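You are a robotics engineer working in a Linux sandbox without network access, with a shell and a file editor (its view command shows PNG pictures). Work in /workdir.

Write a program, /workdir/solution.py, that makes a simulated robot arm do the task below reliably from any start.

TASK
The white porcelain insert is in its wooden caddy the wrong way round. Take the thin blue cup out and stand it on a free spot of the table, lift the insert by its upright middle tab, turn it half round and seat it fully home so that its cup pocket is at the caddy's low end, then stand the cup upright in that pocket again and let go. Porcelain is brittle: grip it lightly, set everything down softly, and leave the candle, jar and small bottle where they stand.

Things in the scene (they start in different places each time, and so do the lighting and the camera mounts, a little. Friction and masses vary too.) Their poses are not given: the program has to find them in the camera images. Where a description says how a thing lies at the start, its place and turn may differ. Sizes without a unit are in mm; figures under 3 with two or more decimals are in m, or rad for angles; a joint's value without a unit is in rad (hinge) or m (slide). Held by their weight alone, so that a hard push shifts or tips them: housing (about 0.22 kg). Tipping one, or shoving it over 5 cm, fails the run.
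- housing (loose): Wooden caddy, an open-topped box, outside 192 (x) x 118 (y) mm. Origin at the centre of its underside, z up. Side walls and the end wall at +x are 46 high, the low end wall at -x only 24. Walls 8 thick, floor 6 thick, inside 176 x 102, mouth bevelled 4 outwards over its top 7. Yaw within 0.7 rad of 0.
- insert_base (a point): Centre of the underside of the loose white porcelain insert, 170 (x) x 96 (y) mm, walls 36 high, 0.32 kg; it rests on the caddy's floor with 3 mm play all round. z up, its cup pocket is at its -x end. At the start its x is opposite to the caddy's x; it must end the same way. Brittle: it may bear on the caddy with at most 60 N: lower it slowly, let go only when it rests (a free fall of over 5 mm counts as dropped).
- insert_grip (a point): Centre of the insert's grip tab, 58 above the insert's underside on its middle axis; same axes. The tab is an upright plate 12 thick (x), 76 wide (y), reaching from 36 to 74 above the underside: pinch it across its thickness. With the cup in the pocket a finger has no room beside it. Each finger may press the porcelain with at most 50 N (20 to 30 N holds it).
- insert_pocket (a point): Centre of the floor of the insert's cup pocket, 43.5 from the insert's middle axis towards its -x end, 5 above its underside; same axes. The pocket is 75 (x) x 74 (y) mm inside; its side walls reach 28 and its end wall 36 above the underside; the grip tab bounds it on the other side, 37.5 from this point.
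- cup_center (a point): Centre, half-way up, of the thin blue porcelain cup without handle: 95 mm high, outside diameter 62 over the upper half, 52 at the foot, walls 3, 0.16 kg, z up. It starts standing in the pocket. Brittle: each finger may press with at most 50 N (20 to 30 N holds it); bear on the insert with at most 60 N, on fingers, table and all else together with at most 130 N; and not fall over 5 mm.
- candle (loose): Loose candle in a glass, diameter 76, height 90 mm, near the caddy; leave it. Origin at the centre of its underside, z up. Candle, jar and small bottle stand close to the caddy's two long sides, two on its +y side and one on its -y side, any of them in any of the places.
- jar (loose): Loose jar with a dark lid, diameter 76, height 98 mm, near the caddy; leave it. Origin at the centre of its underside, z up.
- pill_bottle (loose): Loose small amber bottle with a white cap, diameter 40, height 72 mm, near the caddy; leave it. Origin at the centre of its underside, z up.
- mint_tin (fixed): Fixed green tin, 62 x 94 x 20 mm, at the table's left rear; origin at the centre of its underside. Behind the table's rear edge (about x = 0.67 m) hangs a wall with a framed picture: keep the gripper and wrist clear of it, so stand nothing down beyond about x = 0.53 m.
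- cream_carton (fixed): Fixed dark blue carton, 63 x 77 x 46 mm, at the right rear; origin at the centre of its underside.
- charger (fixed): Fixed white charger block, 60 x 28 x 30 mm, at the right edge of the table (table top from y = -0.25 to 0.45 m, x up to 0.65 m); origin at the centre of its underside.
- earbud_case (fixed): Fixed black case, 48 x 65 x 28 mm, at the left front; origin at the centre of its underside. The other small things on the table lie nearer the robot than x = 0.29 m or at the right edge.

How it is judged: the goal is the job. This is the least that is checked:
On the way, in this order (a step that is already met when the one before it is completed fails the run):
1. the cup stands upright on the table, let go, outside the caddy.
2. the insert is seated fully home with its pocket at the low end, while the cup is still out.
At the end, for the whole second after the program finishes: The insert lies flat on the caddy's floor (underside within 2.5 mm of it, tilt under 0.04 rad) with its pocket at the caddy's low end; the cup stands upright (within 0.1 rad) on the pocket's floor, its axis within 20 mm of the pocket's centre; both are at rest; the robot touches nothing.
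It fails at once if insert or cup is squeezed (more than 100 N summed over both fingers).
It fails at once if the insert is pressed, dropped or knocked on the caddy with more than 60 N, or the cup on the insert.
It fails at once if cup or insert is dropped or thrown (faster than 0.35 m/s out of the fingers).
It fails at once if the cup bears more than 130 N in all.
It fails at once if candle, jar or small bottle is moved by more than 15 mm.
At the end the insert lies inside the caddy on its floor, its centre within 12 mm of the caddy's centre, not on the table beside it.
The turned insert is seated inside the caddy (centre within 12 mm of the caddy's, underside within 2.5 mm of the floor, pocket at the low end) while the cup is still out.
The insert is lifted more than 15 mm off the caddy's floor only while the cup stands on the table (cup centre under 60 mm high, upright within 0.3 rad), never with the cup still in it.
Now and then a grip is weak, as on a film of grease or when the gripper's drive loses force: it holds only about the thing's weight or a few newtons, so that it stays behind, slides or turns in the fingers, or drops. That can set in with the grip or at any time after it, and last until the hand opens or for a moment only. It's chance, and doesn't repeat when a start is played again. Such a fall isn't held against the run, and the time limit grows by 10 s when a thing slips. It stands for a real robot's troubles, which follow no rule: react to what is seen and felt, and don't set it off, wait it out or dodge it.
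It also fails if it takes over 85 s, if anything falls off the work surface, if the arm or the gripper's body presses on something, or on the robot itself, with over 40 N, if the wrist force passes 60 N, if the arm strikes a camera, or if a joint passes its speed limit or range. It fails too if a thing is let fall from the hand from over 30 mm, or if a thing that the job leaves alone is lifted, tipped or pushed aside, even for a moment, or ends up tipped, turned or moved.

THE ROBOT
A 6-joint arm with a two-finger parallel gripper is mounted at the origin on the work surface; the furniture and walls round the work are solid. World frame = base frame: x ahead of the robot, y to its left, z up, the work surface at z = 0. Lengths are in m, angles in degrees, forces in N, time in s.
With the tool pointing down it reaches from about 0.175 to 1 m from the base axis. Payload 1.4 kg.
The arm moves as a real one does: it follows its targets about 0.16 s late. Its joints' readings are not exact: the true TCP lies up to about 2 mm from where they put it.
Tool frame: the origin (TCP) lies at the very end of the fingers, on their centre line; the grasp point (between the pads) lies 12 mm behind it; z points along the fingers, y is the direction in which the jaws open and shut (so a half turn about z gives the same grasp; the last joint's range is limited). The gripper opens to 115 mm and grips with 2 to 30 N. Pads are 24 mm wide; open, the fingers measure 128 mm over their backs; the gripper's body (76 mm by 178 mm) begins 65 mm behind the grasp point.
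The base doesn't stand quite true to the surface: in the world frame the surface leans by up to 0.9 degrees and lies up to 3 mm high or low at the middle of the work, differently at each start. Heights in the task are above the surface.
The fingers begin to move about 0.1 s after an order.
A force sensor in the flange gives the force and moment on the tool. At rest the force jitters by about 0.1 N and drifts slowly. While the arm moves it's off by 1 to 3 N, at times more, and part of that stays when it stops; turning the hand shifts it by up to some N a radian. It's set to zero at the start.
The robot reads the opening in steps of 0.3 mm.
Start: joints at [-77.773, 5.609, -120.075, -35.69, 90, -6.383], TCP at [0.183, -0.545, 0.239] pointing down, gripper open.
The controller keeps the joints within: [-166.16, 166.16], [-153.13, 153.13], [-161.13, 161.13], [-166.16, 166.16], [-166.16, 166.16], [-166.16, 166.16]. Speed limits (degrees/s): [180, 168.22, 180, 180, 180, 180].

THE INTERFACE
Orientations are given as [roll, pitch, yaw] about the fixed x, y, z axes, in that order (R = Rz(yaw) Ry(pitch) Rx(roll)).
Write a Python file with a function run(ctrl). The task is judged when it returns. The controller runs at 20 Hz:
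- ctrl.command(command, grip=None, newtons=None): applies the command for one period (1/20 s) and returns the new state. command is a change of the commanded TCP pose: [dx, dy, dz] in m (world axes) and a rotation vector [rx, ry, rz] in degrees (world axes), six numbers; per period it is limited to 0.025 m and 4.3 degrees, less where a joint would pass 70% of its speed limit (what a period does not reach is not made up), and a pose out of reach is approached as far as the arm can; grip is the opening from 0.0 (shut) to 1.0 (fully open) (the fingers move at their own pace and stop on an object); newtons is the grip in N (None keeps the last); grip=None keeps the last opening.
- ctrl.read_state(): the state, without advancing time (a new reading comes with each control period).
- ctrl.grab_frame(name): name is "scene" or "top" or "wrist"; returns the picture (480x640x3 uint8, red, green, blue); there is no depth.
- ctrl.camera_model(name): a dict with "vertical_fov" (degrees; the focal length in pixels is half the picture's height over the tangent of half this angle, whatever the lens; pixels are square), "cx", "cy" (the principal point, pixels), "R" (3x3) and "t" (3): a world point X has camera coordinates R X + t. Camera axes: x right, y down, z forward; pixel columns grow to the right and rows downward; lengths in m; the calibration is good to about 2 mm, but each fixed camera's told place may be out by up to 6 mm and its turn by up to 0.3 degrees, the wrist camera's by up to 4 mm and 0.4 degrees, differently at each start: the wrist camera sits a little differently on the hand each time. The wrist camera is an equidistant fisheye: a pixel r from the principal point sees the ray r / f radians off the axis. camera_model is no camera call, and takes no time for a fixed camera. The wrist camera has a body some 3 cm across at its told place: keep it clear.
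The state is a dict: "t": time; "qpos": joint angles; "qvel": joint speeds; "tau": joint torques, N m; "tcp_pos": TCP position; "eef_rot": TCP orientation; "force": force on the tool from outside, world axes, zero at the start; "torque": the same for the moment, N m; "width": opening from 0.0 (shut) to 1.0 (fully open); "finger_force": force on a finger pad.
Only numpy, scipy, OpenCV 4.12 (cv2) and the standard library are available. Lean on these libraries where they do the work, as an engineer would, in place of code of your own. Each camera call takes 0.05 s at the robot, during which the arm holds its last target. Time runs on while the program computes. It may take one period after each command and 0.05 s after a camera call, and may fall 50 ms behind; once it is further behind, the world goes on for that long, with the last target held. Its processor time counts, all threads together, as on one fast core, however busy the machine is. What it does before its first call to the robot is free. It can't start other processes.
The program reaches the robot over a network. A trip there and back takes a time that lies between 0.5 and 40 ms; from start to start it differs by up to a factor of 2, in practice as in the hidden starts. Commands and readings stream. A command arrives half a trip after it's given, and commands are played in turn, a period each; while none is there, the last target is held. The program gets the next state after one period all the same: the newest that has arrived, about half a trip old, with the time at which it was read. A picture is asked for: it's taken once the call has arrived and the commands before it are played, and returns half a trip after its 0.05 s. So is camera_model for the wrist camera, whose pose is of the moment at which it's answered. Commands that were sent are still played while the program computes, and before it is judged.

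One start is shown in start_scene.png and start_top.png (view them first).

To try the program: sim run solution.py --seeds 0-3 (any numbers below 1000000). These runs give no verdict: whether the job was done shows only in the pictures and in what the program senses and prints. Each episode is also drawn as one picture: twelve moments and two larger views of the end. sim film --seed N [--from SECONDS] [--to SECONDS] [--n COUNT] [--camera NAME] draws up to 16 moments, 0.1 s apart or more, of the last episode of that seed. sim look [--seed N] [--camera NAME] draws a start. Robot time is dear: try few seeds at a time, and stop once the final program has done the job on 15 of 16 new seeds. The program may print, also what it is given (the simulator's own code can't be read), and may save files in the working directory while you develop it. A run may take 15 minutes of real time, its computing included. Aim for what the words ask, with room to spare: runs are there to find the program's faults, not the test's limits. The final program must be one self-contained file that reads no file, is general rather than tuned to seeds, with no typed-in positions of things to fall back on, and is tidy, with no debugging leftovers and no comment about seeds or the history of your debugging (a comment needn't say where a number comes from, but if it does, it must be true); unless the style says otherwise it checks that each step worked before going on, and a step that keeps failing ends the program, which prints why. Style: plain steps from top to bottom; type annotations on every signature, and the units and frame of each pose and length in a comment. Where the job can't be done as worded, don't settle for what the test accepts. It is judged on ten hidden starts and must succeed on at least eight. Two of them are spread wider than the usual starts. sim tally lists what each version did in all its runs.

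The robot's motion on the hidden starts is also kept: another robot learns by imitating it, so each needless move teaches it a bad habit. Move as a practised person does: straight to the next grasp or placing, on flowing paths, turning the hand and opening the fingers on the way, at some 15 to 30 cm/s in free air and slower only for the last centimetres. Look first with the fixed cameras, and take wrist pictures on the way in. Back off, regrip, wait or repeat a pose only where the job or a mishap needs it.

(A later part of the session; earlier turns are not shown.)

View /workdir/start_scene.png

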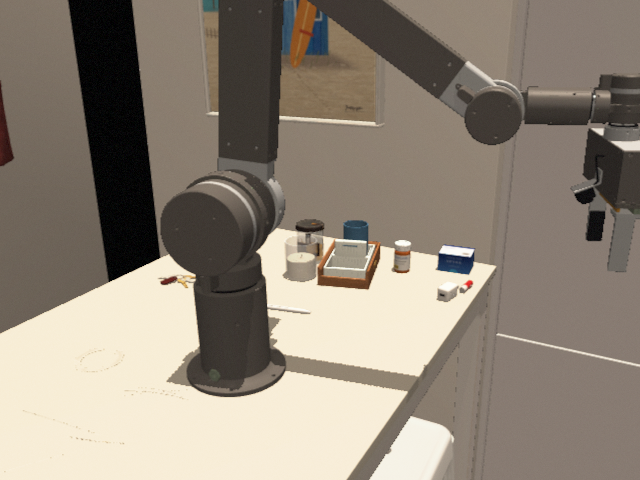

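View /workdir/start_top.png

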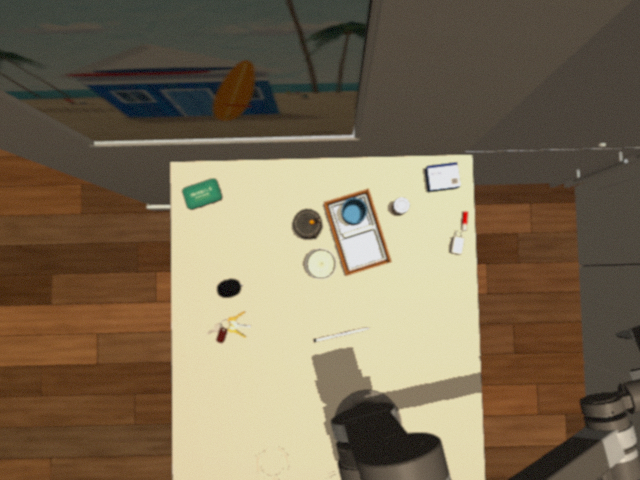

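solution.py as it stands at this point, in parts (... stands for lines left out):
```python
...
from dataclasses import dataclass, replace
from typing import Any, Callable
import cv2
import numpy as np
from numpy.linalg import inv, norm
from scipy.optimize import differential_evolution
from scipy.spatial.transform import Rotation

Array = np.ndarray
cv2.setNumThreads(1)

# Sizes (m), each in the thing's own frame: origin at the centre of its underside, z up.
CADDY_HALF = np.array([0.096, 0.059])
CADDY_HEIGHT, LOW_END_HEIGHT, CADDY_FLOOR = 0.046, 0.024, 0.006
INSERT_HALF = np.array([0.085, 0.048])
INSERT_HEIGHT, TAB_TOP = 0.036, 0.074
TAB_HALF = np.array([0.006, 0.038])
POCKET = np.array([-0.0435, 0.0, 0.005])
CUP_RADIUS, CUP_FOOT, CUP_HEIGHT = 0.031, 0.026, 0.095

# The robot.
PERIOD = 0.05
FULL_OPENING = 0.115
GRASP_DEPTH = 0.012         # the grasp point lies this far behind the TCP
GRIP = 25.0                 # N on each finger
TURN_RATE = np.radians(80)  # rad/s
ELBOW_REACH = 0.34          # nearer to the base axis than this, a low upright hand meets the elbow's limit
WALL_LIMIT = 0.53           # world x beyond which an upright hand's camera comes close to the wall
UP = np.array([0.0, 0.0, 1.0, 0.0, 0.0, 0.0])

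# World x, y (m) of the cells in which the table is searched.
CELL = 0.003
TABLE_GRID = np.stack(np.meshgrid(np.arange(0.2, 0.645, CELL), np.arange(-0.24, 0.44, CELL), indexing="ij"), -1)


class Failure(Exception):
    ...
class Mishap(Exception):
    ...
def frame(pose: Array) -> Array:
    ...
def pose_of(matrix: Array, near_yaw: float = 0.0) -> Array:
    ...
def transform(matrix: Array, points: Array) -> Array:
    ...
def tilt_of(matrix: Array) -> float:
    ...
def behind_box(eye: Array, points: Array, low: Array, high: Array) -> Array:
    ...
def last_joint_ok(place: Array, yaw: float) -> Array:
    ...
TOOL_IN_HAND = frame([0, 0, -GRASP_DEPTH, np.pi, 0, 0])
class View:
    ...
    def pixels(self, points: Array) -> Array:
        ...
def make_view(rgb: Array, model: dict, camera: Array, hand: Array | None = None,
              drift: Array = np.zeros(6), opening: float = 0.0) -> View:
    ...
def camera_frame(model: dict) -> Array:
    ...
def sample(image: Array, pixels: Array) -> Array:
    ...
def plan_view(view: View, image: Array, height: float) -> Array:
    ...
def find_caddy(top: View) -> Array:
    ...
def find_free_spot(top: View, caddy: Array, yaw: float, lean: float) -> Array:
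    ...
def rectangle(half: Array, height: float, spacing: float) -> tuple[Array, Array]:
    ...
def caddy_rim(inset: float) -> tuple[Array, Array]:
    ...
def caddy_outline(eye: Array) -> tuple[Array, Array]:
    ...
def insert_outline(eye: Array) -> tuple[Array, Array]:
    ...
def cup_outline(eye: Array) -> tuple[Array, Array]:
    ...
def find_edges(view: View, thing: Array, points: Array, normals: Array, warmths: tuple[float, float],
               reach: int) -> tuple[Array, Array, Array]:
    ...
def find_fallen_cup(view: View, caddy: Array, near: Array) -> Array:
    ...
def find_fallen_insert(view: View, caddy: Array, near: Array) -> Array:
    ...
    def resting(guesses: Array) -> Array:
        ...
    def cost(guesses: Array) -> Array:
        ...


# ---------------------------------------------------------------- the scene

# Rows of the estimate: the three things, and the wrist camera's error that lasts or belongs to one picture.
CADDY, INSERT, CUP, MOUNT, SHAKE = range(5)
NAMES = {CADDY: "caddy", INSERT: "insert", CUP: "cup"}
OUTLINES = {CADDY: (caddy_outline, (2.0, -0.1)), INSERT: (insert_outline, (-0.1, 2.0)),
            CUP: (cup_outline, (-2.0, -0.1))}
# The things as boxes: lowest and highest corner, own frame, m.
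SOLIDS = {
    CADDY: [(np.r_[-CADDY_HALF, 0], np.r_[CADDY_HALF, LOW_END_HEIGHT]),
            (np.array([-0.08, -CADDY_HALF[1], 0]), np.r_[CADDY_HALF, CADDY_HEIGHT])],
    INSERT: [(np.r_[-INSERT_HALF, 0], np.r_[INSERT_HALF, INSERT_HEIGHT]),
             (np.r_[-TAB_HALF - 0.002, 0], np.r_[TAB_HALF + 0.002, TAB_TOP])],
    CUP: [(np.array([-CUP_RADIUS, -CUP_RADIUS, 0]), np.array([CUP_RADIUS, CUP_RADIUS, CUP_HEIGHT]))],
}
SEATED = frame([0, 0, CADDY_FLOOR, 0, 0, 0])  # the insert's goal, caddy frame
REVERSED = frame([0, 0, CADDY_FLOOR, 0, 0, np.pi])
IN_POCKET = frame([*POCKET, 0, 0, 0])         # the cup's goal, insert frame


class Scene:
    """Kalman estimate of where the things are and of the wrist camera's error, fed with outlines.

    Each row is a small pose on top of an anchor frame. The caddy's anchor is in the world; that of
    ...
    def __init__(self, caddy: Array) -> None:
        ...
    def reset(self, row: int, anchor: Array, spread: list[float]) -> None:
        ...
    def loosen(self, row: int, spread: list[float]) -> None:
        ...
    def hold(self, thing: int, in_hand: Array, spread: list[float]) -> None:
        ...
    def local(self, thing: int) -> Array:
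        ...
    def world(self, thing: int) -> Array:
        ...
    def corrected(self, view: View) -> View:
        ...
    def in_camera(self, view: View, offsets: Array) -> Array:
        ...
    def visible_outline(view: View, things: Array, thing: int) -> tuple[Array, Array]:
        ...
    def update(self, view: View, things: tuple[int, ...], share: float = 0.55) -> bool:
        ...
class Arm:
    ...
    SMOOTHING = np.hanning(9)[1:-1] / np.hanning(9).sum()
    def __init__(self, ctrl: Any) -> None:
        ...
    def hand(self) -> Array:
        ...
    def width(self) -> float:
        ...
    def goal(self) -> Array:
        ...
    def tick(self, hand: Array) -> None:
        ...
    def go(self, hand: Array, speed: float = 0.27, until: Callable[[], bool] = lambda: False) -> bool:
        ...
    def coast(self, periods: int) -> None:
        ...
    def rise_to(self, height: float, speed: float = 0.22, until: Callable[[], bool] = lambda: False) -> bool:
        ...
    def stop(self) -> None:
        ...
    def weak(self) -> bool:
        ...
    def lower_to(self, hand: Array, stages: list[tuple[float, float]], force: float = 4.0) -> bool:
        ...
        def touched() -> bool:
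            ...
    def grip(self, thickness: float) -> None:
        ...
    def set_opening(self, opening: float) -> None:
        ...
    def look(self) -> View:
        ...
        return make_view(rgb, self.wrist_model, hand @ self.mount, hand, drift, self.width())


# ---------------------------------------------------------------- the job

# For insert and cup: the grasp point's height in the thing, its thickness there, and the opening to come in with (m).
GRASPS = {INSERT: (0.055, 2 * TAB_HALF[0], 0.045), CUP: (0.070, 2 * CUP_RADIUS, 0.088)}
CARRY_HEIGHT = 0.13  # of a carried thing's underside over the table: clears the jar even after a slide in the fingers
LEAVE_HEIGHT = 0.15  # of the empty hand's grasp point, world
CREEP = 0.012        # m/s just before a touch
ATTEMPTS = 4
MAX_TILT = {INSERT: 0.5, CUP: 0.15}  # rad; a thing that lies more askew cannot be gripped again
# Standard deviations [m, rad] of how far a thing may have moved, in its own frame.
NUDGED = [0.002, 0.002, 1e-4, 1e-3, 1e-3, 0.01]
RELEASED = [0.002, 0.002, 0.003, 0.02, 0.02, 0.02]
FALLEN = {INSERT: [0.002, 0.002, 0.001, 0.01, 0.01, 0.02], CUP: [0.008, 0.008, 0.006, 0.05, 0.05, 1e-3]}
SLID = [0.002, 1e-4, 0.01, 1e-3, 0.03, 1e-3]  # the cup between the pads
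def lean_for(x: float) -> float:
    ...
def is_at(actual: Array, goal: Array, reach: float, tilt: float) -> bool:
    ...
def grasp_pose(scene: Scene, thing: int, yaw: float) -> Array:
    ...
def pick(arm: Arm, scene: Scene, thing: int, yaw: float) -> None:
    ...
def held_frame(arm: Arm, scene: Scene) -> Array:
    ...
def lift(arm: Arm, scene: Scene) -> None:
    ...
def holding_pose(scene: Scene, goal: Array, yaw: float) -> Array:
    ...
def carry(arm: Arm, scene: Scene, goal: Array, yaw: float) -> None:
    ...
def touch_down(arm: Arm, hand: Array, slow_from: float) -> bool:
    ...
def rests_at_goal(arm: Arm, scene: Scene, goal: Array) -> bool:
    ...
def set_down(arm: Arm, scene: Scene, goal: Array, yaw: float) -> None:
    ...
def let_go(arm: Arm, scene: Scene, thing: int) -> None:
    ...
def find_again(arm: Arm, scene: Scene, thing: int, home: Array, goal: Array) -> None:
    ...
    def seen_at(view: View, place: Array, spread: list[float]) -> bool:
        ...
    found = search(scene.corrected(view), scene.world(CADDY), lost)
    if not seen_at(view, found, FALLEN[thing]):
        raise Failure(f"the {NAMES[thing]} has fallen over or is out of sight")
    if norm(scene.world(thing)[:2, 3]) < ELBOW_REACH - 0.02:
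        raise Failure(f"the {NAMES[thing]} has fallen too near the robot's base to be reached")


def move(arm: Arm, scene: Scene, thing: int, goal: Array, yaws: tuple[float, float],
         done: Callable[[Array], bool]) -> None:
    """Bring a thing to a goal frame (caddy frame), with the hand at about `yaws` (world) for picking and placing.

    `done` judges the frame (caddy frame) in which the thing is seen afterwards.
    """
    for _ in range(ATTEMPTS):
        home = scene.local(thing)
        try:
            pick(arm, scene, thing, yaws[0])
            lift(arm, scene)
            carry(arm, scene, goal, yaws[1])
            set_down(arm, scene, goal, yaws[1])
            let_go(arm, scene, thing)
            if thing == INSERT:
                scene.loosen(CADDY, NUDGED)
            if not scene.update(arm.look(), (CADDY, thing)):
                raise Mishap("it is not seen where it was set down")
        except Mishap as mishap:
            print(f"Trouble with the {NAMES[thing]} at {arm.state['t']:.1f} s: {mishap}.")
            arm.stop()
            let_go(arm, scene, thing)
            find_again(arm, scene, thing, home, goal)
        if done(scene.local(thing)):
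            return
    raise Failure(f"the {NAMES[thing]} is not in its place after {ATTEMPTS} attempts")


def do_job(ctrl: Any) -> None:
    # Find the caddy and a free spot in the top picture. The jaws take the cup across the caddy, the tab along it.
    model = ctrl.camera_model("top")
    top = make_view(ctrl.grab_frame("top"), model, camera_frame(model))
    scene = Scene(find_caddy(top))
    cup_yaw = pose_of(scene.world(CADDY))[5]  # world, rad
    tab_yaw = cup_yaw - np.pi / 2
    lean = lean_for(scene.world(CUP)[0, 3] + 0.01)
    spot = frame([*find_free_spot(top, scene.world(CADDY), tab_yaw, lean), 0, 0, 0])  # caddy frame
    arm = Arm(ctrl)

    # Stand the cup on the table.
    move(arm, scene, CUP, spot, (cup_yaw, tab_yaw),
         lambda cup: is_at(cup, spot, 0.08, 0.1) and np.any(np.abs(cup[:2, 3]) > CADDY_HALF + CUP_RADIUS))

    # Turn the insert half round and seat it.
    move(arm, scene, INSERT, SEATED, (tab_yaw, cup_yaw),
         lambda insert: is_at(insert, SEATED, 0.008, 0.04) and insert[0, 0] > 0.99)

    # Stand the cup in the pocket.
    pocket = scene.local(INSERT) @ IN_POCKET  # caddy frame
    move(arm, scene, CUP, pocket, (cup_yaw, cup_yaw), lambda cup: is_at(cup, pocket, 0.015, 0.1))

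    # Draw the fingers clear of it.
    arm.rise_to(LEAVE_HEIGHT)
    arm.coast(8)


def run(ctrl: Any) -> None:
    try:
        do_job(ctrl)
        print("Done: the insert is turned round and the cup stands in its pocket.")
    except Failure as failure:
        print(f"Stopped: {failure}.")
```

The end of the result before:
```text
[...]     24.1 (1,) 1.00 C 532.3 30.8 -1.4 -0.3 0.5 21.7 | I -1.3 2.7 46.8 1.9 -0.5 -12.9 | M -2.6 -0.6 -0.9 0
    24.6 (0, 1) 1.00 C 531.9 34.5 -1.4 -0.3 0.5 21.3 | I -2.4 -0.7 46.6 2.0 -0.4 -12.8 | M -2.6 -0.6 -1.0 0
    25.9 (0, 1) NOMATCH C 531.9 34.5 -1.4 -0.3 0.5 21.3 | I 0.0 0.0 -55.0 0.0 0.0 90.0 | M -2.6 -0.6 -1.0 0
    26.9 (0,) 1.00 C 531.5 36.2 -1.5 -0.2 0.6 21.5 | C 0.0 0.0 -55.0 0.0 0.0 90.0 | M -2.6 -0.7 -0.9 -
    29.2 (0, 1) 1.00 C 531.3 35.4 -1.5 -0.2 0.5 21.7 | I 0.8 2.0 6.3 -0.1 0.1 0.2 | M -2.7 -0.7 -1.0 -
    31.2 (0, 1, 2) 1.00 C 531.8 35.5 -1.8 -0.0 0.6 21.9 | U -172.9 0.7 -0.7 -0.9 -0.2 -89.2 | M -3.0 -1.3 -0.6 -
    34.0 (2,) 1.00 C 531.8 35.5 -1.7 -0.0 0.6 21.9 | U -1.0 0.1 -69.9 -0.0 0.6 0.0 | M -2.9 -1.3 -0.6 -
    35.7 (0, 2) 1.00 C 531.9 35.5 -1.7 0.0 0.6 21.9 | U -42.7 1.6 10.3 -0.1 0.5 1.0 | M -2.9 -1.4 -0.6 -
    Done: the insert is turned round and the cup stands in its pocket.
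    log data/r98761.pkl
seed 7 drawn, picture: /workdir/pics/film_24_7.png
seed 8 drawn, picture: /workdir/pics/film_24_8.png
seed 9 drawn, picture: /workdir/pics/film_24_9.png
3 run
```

```bash
cd /workdir; python3 - <<'E'
s=open('solution.py').read()
def rep(a,b):
    global s
    assert s.count(a)==1,(s.count(a),a); s=s.replace(a,b)
rep('''def move(arm: Arm, scene: Scene, thing: int, goal: Array, yaws: tuple[float, float],
         done: Callable[[Array], bool]) -> None:
    """Bring a thing to a goal frame (caddy frame), with the hand at about `yaws` (world) for picking and placing.
''','''def move(arm: Arm, scene: Scene, thing: int, goal: Array, pick_yaw: float, place_yaw: float,
         done: Callable[[Array], bool]) -> None:
    """Bring a thing to a goal frame (caddy frame), picking and placing it at about these hand yaws (world).
''')
s=s.replace("yaws[0]","pick_yaw").replace("yaws[1]","place_yaw")
rep("            find_again(arm, scene, thing, home, goal)\n","            find_again(arm, scene, thing, home, goal)\n            if thing == INSERT:  # the tab can be taken from either side\n                pick_yaw = arm.goal()[5]\n")
rep("spot, (cup_yaw, tab_yaw),","spot, cup_yaw, tab_yaw,")
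rep("    # Turn the insert half round and seat it.\n    move(arm, scene, INSERT, SEATED, (tab_yaw, cup_yaw),","    # Turn the insert half round and seat it; the hand ends a quarter turn from `cup_yaw`.\n    move(arm, scene, INSERT, SEATED, tab_yaw, cup_yaw,")
rep("(cup_yaw, cup_yaw)","cup_yaw, cup_yaw")
rep("0.088)","0.085)")
rep("def do_job(ctrl: Any) -> None:\n",'def do_job(ctrl: Any) -> None:\n    """The whole job; raises Failure if a step keeps going wrong."""\n')
rep("def run(ctrl: Any) -> None:\n",'def run(ctrl: Any) -> None:\n    """Do the job and print how it ended."""\n')
rep("OUTLINES = {","# Each thing's outline, and the warmths inside and outside it.\nOUTLINES = {")
rep("UP = np.array([0.0, 0.0, 1.0, 0.0, 0.0, 0.0])","UP = np.array([0.0, 0.0, 1.0, 0.0, 0.0, 0.0])  # a pose's change for 1 m along z")
rep("POCKET = np.array([-0.0435, 0.0, 0.005])","POCKET = np.array([-0.0435, 0.0, 0.005])  # centre of the pocket's floor, insert frame")
rep("REVERSED = frame([0, 0, CADDY_FLOOR, 0, 0, np.pi])","REVERSED = frame([0, 0, CADDY_FLOOR, 0, 0, np.pi])  # the insert the wrong way round, caddy frame")
rep("0, 0, 0])  # the insert's goal","0, 0, 0])        # the insert's goal")
rep("0, 0, 0])         # the cup's goal","0, 0, 0])               # the cup's goal")
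rep("cv2.setNumThreads(1)\n","cv2.setNumThreads(1)  # processor time counts for all threads together\n")
rep("CARRY_HEIGHT = 0.13  # of","CARRY_HEIGHT = 0.13  # m, of")
rep("LEAVE_HEIGHT = 0.15  # of the empty hand's grasp point, world","LEAVE_HEIGHT = 0.15  # m, world height of the empty hand's grasp point between things")
rep("thing's underside over the table: clears the jar even after a slide in the fingers","thing's underside over the table: clears the jar even after a slide")
open('solution.py','w').write(s)
E
awk 'length>120{print FILENAME": "FNR}' solution.py; wc -l solution.py; sed -n '/- the arm/,$p' solution.py
```

```text
820 solution.py
# ---------------------------------------------------------------- the arm

class Arm:
    """Moves the hand along straight lines whose corners, starts and stops a short filter rounds off."""
    SMOOTHING = np.hanning(9)[1:-1] / np.hanning(9).sum()

    def __init__(self, ctrl: Any) -> None:
        self.ctrl = ctrl
        self.wrist_model = ctrl.camera_model("wrist")
        self.state = ctrl.read_state()
        self.mount = inv(self.hand()) @ camera_frame(self.wrist_model)  # told camera frame in the hand's
        self.sent = pose_of(self.hand()) * [1, 1, 1, 0, 0, 1]           # the last hand pose commanded
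        self.recent = np.tile(self.sent, (len(self.SMOOTHING), 1))
        self.opening = FULL_OPENING
        self.held_width = 0.0  # the opening (m) on the held thing; 0 with an empty hand
        self.lifts = [0.0] * 3  # the upward force (N) on the tool in each period

    def hand(self) -> Array:
        """Measured hand frame in the world."""
        return frame(np.r_[self.state["tcp_pos"], np.radians(self.state["eef_rot"])]) @ inv(TOOL_IN_HAND)

    def width(self) -> float:
        """Measured opening, m."""
        return self.state["width"] * FULL_OPENING

    def goal(self) -> Array:
        """The hand pose that the arm is heading for."""
        return self.recent[-1].copy()

    def tick(self, hand: Array) -> None:
        """One control period towards a hand pose; raises Mishap if a held thing is lost."""
        self.recent = np.vstack([self.recent[1:], hand])
        smooth = self.SMOOTHING @ self.recent
        old, new = frame(self.sent) @ TOOL_IN_HAND, frame(smooth) @ TOOL_IN_HAND
        turn = Rotation.from_matrix(new[:3, :3] @ old[:3, :3].T).as_rotvec(degrees=True)
        self.state = self.ctrl.command([*(new[:3, 3] - old[:3, 3]), *turn],
                                       grip=self.opening / FULL_OPENING, newtons=GRIP)
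        self.sent = smooth
        self.lifts.append(self.state["force"][2])
        if self.held_width and self.width() < self.held_width - 0.005:
            raise Mishap("it slipped out of the fingers")

    def go(self, hand: Array, speed: float = 0.27, until: Callable[[], bool] = lambda: False) -> bool:
        """Head for a hand pose at a speed (m/s), without stopping there; True if `until` cut it short."""
        start = self.goal()
        change = hand - start
        count = max(1, int(np.ceil(max(norm(change[:3]) / speed, norm(change[3:]) / TURN_RATE) / PERIOD)))
        for i in range(1, count + 1):
            self.tick(start + change * i / count)
            if until():
                return True
        return False

    def coast(self, periods: int) -> None:
        """Let the arm run on towards its goal."""
        for _ in range(periods):
            self.tick(self.goal())

    def rise_to(self, height: float, speed: float = 0.22, until: Callable[[], bool] = lambda: False) -> bool:
        """Like `go`, straight up to a world height (m) of the grasp point, unless already above it."""
        return height > self.goal()[2] and self.go(self.goal() + UP * (height - self.goal()[2]), speed, until)

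    def stop(self) -> None:
        """Give up the goal."""
        self.recent[:] = self.sent

    def weak(self) -> bool:
        """Whether the fingers press less than they should."""
        return self.state["finger_force"] < 0.96 * GRIP

    def lower_to(self, hand: Array, stages: list[tuple[float, float]], force: float = 4.0) -> bool:
        """Go down through stages of (height above a hand pose, m; speed, m/s); stop and return True on a touch.

        A touch is a rise of the upward force by `force` (N) over that of the last half second.
        """
        def touched() -> bool:
            return self.lifts[-1] - np.median(self.lifts[-12:-2]) > force

        for height, speed in stages:
            if hand[2] + height < self.goal()[2] and self.go(hand + UP * height, speed, touched):
                self.stop()
                self.recent[:, 2] = self.hand()[2, 3] - 0.0003
                return True
        return False

    def grip(self, thickness: float) -> None:
        """Come to rest and close the fingers on something of this thickness (m)."""
        self.coast(6)
        self.opening = 0.0
        steady = 0
        for _ in range(30):
            width = self.width()
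            self.coast(1)
            steady = steady + 1 if abs(self.width() - width) < 0.0005 and self.state["finger_force"] > 0.1 else 0
            if steady >= (4 if self.weak() else 1):
                break
        if abs(self.width() - thickness) > 0.005:
            raise Mishap(f"the fingers closed to {1000 * self.width():.0f} mm")
        self.held_width = self.width()
        # At rest the arm is at its target, which shows any error in the summed commands.
        error = np.r_[self.hand()[:3, 3] - self.sent[:3], 0, 0, 0]
        self.sent, self.recent = self.sent + error, self.recent + error

    def set_opening(self, opening: float) -> None:
        """Order the fingers to an opening (m), holding nothing."""
        self.opening, self.held_width = opening, 0.0

    def look(self) -> View:
        """A wrist picture, with the hand's frame interpolated to its moment."""
        before, time_before = self.hand(), self.state["t"]
        rgb = self.ctrl.grab_frame("wrist")
        self.state = self.ctrl.read_state()
        span = max(self.state["t"] - time_before, PERIOD)
        motion = pose_of(inv(before) @ self.hand())
        hand = before @ frame(motion * (span - PERIOD) / span)
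        drift = pose_of(inv(self.mount) @ frame(motion) @ self.mount) / span
        return make_view(rgb, self.wrist_model, hand @ self.mount, hand, drift, self.width())


# ---------------------------------------------------------------- the job

# For insert and cup: the grasp point's height in the thing, its thickness there, and the opening to come in with (m).
GRASPS = {INSERT: (0.055, 2 * TAB_HALF[0], 0.045), CUP: (0.070, 2 * CUP_RADIUS, 0.085)}
CARRY_HEIGHT = 0.13  # m, of a carried thing's underside over the table: clears the jar even after a slide
LEAVE_HEIGHT = 0.15  # m, world height of the empty hand's grasp point between things
CREEP = 0.012        # m/s just before a touch
ATTEMPTS = 4
MAX_TILT = {INSERT: 0.5, CUP: 0.15}  # rad; a thing that lies more askew cannot be gripped again
# Standard deviations [m, rad] of how far a thing may have moved, in its own frame.
NUDGED = [0.002, 0.002, 1e-4, 1e-3, 1e-3, 0.01]
RELEASED = [0.002, 0.002, 0.003, 0.02, 0.02, 0.02]
FALLEN = {INSERT: [0.002, 0.002, 0.001, 0.01, 0.01, 0.02], CUP: [0.008, 0.008, 0.006, 0.05, 0.05, 1e-3]}
SLID = [0.002, 1e-4, 0.01, 1e-3, 0.03, 1e-3]  # the cup between the pads


def lean_for(x: float) -> float:
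    """How far (rad) the hand leans back over a grasp point at world x (m), to keep its camera off the wall."""
    return float(np.clip((x - WALL_LIMIT) / 0.145, 0.0, 0.45))


def is_at(actual: Array, goal: Array, reach: float, tilt: float) -> bool:
    """Whether a frame is level with a goal frame in the same parent, within `reach` (m) sideways and `tilt` (rad)."""
    error = inv(goal) @ actual
    return bool(norm(error[:2, 3]) < reach and abs(error[2, 3]) < 0.004 and tilt_of(error) < tilt)


def grasp_pose(scene: Scene, thing: int, yaw: float) -> Array:
    """Hand pose for gripping a thing: the cup at the given yaw (world), the tab at whichever yaw is nearer."""
    place = scene.world(thing) @ frame(UP * GRASPS[thing][0])
    if thing == CUP:
        return np.r_[place[:3, 3], 0.0, -lean_for(place[0, 3]), yaw]
    both = [pose_of(place @ frame([0, 0, 0, 0, 0, side * np.pi / 2])) for side in (-1, 1)]
    return min(both, key=lambda hand: (not last_joint_ok(hand, hand[5]), abs(hand[5] - yaw)))


def pick(arm: Arm, scene: Scene, thing: int, yaw: float) -> None:
    """Come in over a thing, find it in a wrist picture on the way down, and grip it at about `yaw` (world)."""
    height, thickness, opening = GRASPS[thing]
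    hand = grasp_pose(scene, thing, yaw)
    if norm(hand[:3] - arm.goal()[:3]) > 0.012:  # a regrip starts where the hand is
        arm.rise_to(LEAVE_HEIGHT)
        arm.set_opening(opening)
        arm.go(hand + UP * 0.1)
        arm.go(hand + UP * 0.065, 0.12)
        scene.loosen(thing, NUDGED)
        if not scene.update(arm.look(), (CADDY, INSERT, CUP) if thing == CUP else (CADDY, INSERT)):
            raise Mishap("it is not where it was expected")
        hand = grasp_pose(scene, thing, yaw)
        arm.go(hand + UP * 0.04, 0.16)
        if arm.lower_to(hand, [(0.0, 0.15)], force=10.0):
            raise Mishap("the fingers ran into something")
    else:
        arm.go(hand)
    arm.grip(thickness)

    # The jaws centre the thing between them; a picture tells where the tab sits along the pads.
    if thing == CUP:
        in_hand = frame([0, 0, 0, 0, -hand[4], 0]) @ frame(-UP * height)
        scene.hold(CUP, in_hand, [0.002, 3e-4, 0.002, 0.003, 0.01, 1e-3])
    else:
        side = np.sign((inv(arm.hand()) @ scene.world(INSERT))[1, 0])
        scene.hold(INSERT, frame([0, 0, -height, 0, 0, side * np.pi / 2]), [3e-4, 0.002, 0.002, 0.01, 0.003, 0.003])
        scene.loosen(CADDY, [5e-4, 5e-4, 1e-4, 1e-3, 1e-3, 0.005])
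        scene.update(arm.look(), (CADDY, INSERT))


def held_frame(arm: Arm, scene: Scene) -> Array:
    """The held thing's frame in the caddy's."""
    return inv(scene.world(CADDY)) @ arm.hand() @ scene.local(scene.held)


def lift(arm: Arm, scene: Scene) -> None:
    """Raise the held thing clear of everything; if the grip weakens meanwhile, put it straight back."""
    start = arm.goal()
    top = start[2] - held_frame(arm, scene)[2, 3] + CARRY_HEIGHT
    if arm.weak() or arm.rise_to(start[2] + 0.03, 0.13, arm.weak) or arm.rise_to(top, 0.22, arm.weak):
        arm.stop()
        arm.lower_to(start, [(0.03, 0.12), (0.003, 0.04), (0.0, CREEP)])
        arm.coast(2)
        raise Mishap("the grip is weak")


def holding_pose(scene: Scene, goal: Array, yaw: float) -> Array:
    """Hand pose, at about `yaw` (world), that puts the held thing at a goal frame in the caddy's frame."""
    where = scene.world(CADDY) @ goal
    if scene.held == CUP:
        where = where @ frame([0, 0, 0, 0, 0, yaw - pose_of(where)[5]])
    return pose_of(where @ inv(scene.local(scene.held)), yaw)


def carry(arm: Arm, scene: Scene, goal: Array, yaw: float) -> None:
    """Take the held thing over a goal frame (caddy frame), turning the hand to about `yaw` (world), and start down."""
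    over = holding_pose(scene, goal, yaw) + UP * (CARRY_HEIGHT - goal[2, 3])
    halfway = (arm.goal() + over) / 2
    if scene.held == INSERT and halfway[0] > WALL_LIMIT:  # the camera swings past the wall in the turn
        arm.go(np.r_[WALL_LIMIT, halfway[1:]])
    arm.go(over)
    arm.go(over - UP * 0.045, 0.15)


def touch_down(arm: Arm, hand: Array, slow_from: float) -> bool:
    """Lower the held thing to a hand pose, slowly from `slow_from` (m) above it; False if it rests higher up."""
    stages = [(slow_from + 0.015, 0.15), (slow_from, 0.08), (0.005, 0.04), (-0.01, CREEP)]
    touched = arm.lower_to(hand, stages)
    while touched and (height := arm.hand()[2, 3] - hand[2]) > 0.003:
        # The force sensor errs in motion, so an early touch counts only if it is felt twice.
        arm.go(hand + UP * (height + 0.003), 0.03)
        arm.coast(8)
        if arm.lower_to(hand, [(height - 0.007, CREEP)]):
            return False
        touched = arm.lower_to(hand, stages)
    return True


def rests_at_goal(arm: Arm, scene: Scene, goal: Array) -> bool:
    """After an early touch, measure anew how the thing sits in the hand.

    True if it has only slid in the fingers and is at its goal frame (caddy frame); False if it is caught on an edge.
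    """
    thing, in_hand = scene.held, scene.local(scene.held)
    arm.coast(3)
    view = arm.look()
    scene.loosen(CADDY, NUDGED)
    scene.update(view, (CADDY,))
    expected = held_frame(arm, scene)
    scene.hold(thing, in_hand @ frame(UP * (goal[2, 3] - expected[2, 3])), RELEASED)
    if scene.update(view, (thing,), share=0.75) and is_at(held_frame(arm, scene), goal, 0.008, 0.1):
        return True
    if thing == CUP:
        scene.hold(CUP, in_hand, SLID)
        scene.update(view, (CUP,))
    else:
        found = find_fallen_insert(scene.corrected(view), scene.world(CADDY), expected)
        along_pads = pose_of(inv(expected) @ found) * [0, 1, 1, 1, 0, 0]
        scene.hold(INSERT, in_hand @ frame(along_pads), RELEASED)
    return False


def set_down(arm: Arm, scene: Scene, goal: Array, yaw: float) -> None:
    """Line the held thing up with a goal frame (caddy frame) by a wrist picture and lower it until it rests there."""
    thing = scene.held
    if thing == CUP:
        scene.loosen(CUP, SLID)
        slow_from = 0.006 if scene.update(arm.look(), (CUP,)) else 0.035
    else:
        scene.update(arm.look(), (CADDY,))
        slow_from = CADDY_HEIGHT
    for _ in range(ATTEMPTS):
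        if touch_down(arm, holding_pose(scene, goal, yaw), slow_from) or rests_at_goal(arm, scene, goal):
            return
        print(f"The {NAMES[thing]} is caught above its place; lining it up again.")
        slow_from = held_frame(arm, scene)[2, 3] - goal[2, 3] + 0.015
        arm.rise_to(arm.goal()[2] + 0.015, 0.06)
        arm.go(holding_pose(scene, goal, yaw) + UP * slow_from, 0.04)
        arm.coast(4)
    raise Failure(f"the {NAMES[thing]} will not go down into its place")


def let_go(arm: Arm, scene: Scene, thing: int) -> None:
    """Open the fingers; a held thing is then expected where the hand left it."""
    if scene.held is not None:
        scene.reset(thing, held_frame(arm, scene), RELEASED)
        scene.held = None
    arm.set_opening(GRASPS[thing][2])
    arm.coast(5)


def find_again(arm: Arm, scene: Scene, thing: int, home: Array, goal: Array) -> None:
    """After a mishap, look for a thing at its `home` and `goal` frames (caddy frame), then where it was lost."""
    lost = scene.local(thing)
    # The insert's outline is the same both ways round, so only the nearer way is possible.
    likely = [place for place in (home, goal) if thing == CUP or place[:3, 0] @ lost[:3, 0] > 0]

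    def seen_at(view: View, place: Array, spread: list[float]) -> bool:
        scene.reset(thing, place, spread)
        return scene.update(view, (thing,), share=0.75) and tilt_of(scene.local(thing)) < MAX_TILT[thing]

    view = arm.look()
    scene.loosen(CADDY, NUDGED)
    scene.update(view, (CADDY,))
    if any(seen_at(view, place, RELEASED) for place in likely):
        return
    x, y = (scene.world(CADDY) @ lost)[:2, 3]
    arm.rise_to(0.22)
    arm.set_opening(FULL_OPENING)
    arm.go(np.r_[min(x, WALL_LIMIT), y, arm.goal()[2], 0, 0, arm.goal()[5]])
    arm.coast(12)
    view = arm.look()
    scene.loosen(CADDY, [0.006, 0.006, 1e-4, 1e-3, 1e-3, 0.05])
    scene.update(view, (CADDY,))
    if any(seen_at(view, place, RELEASED) for place in likely):
        return
    search = find_fallen_cup if thing == CUP else find_fallen_insert
    found = search(scene.corrected(view), scene.world(CADDY), lost)
    if not seen_at(view, found, FALLEN[thing]):
        raise Failure(f"the {NAMES[thing]} has fallen over or is out of sight")
    if norm(scene.world(thing)[:2, 3]) < ELBOW_REACH - 0.02:
        raise Failure(f"the {NAMES[thing]} has fallen too near the robot's base to be reached")


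def move(arm: Arm, scene: Scene, thing: int, goal: Array, pick_yaw: float, place_yaw: float,
         done: Callable[[Array], bool]) -> None:
    """Bring a thing to a goal frame (caddy frame), picking and placing it at about these hand yaws (world).

    `done` judges the frame (caddy frame) in which the thing is seen afterwards.
    """
    for _ in range(ATTEMPTS):
        home = scene.local(thing)
        try:
            pick(arm, scene, thing, pick_yaw)
            lift(arm, scene)
            carry(arm, scene, goal, place_yaw)
            set_down(arm, scene, goal, place_yaw)
            let_go(arm, scene, thing)
            if thing == INSERT:
                scene.loosen(CADDY, NUDGED)
            if not scene.update(arm.look(), (CADDY, thing)):
                raise Mishap("it is not seen where it was set down")
        except Mishap as mishap:
            print(f"Trouble with the {NAMES[thing]} at {arm.state['t']:.1f} s: {mishap}.")
            arm.stop()
            let_go(arm, scene, thing)
            find_again(arm, scene, thing, home, goal)
            if thing == INSERT:  # the tab can be taken from either side
                pick_yaw = arm.goal()[5]
        if done(scene.local(thing)):
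            return
    raise Failure(f"the {NAMES[thing]} is not in its place after {ATTEMPTS} attempts")


def do_job(ctrl: Any) -> None:
    """The whole job; raises Failure if a step keeps going wrong."""
    # Find the caddy and a free spot in the top picture. The jaws take the cup across the caddy, the tab along it.
    model = ctrl.camera_model("top")
    top = make_view(ctrl.grab_frame("top"), model, camera_frame(model))
    scene = Scene(find_caddy(top))
    cup_yaw = pose_of(scene.world(CADDY))[5]  # world, rad
    tab_yaw = cup_yaw - np.pi / 2
    lean = lean_for(scene.world(CUP)[0, 3] + 0.01)
    spot = frame([*find_free_spot(top, scene.world(CADDY), tab_yaw, lean), 0, 0, 0])  # caddy frame
    arm = Arm(ctrl)

    # Stand the cup on the table.
    move(arm, scene, CUP, spot, cup_yaw, tab_yaw,
         lambda cup: is_at(cup, spot, 0.08, 0.1) and np.any(np.abs(cup[:2, 3]) > CADDY_HALF + CUP_RADIUS))

    # Turn the insert half round and seat it; the hand ends a quarter turn from `cup_yaw`.
    move(arm, scene, INSERT, SEATED, tab_yaw, cup_yaw,
         lambda insert: is_at(insert, SEATED, 0.008, 0.04) and insert[0, 0] > 0.99)

    # Stand the cup in the pocket.
    pocket = scene.local(INSERT) @ IN_POCKET  # caddy frame
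    move(arm, scene, CUP, pocket, cup_yaw, cup_yaw, lambda cup: is_at(cup, pocket, 0.015, 0.1))

    # Draw the fingers clear of it.
    arm.rise_to(LEAVE_HEIGHT)
    arm.coast(8)


def run(ctrl: Any) -> None:
    """Do the job and print how it ended."""
    try:
        do_job(ctrl)
        print("Done: the insert is turned round and the cup stands in its pocket.")
    except Failure as failure:
        print(f"Stopped: {failure}.")
```

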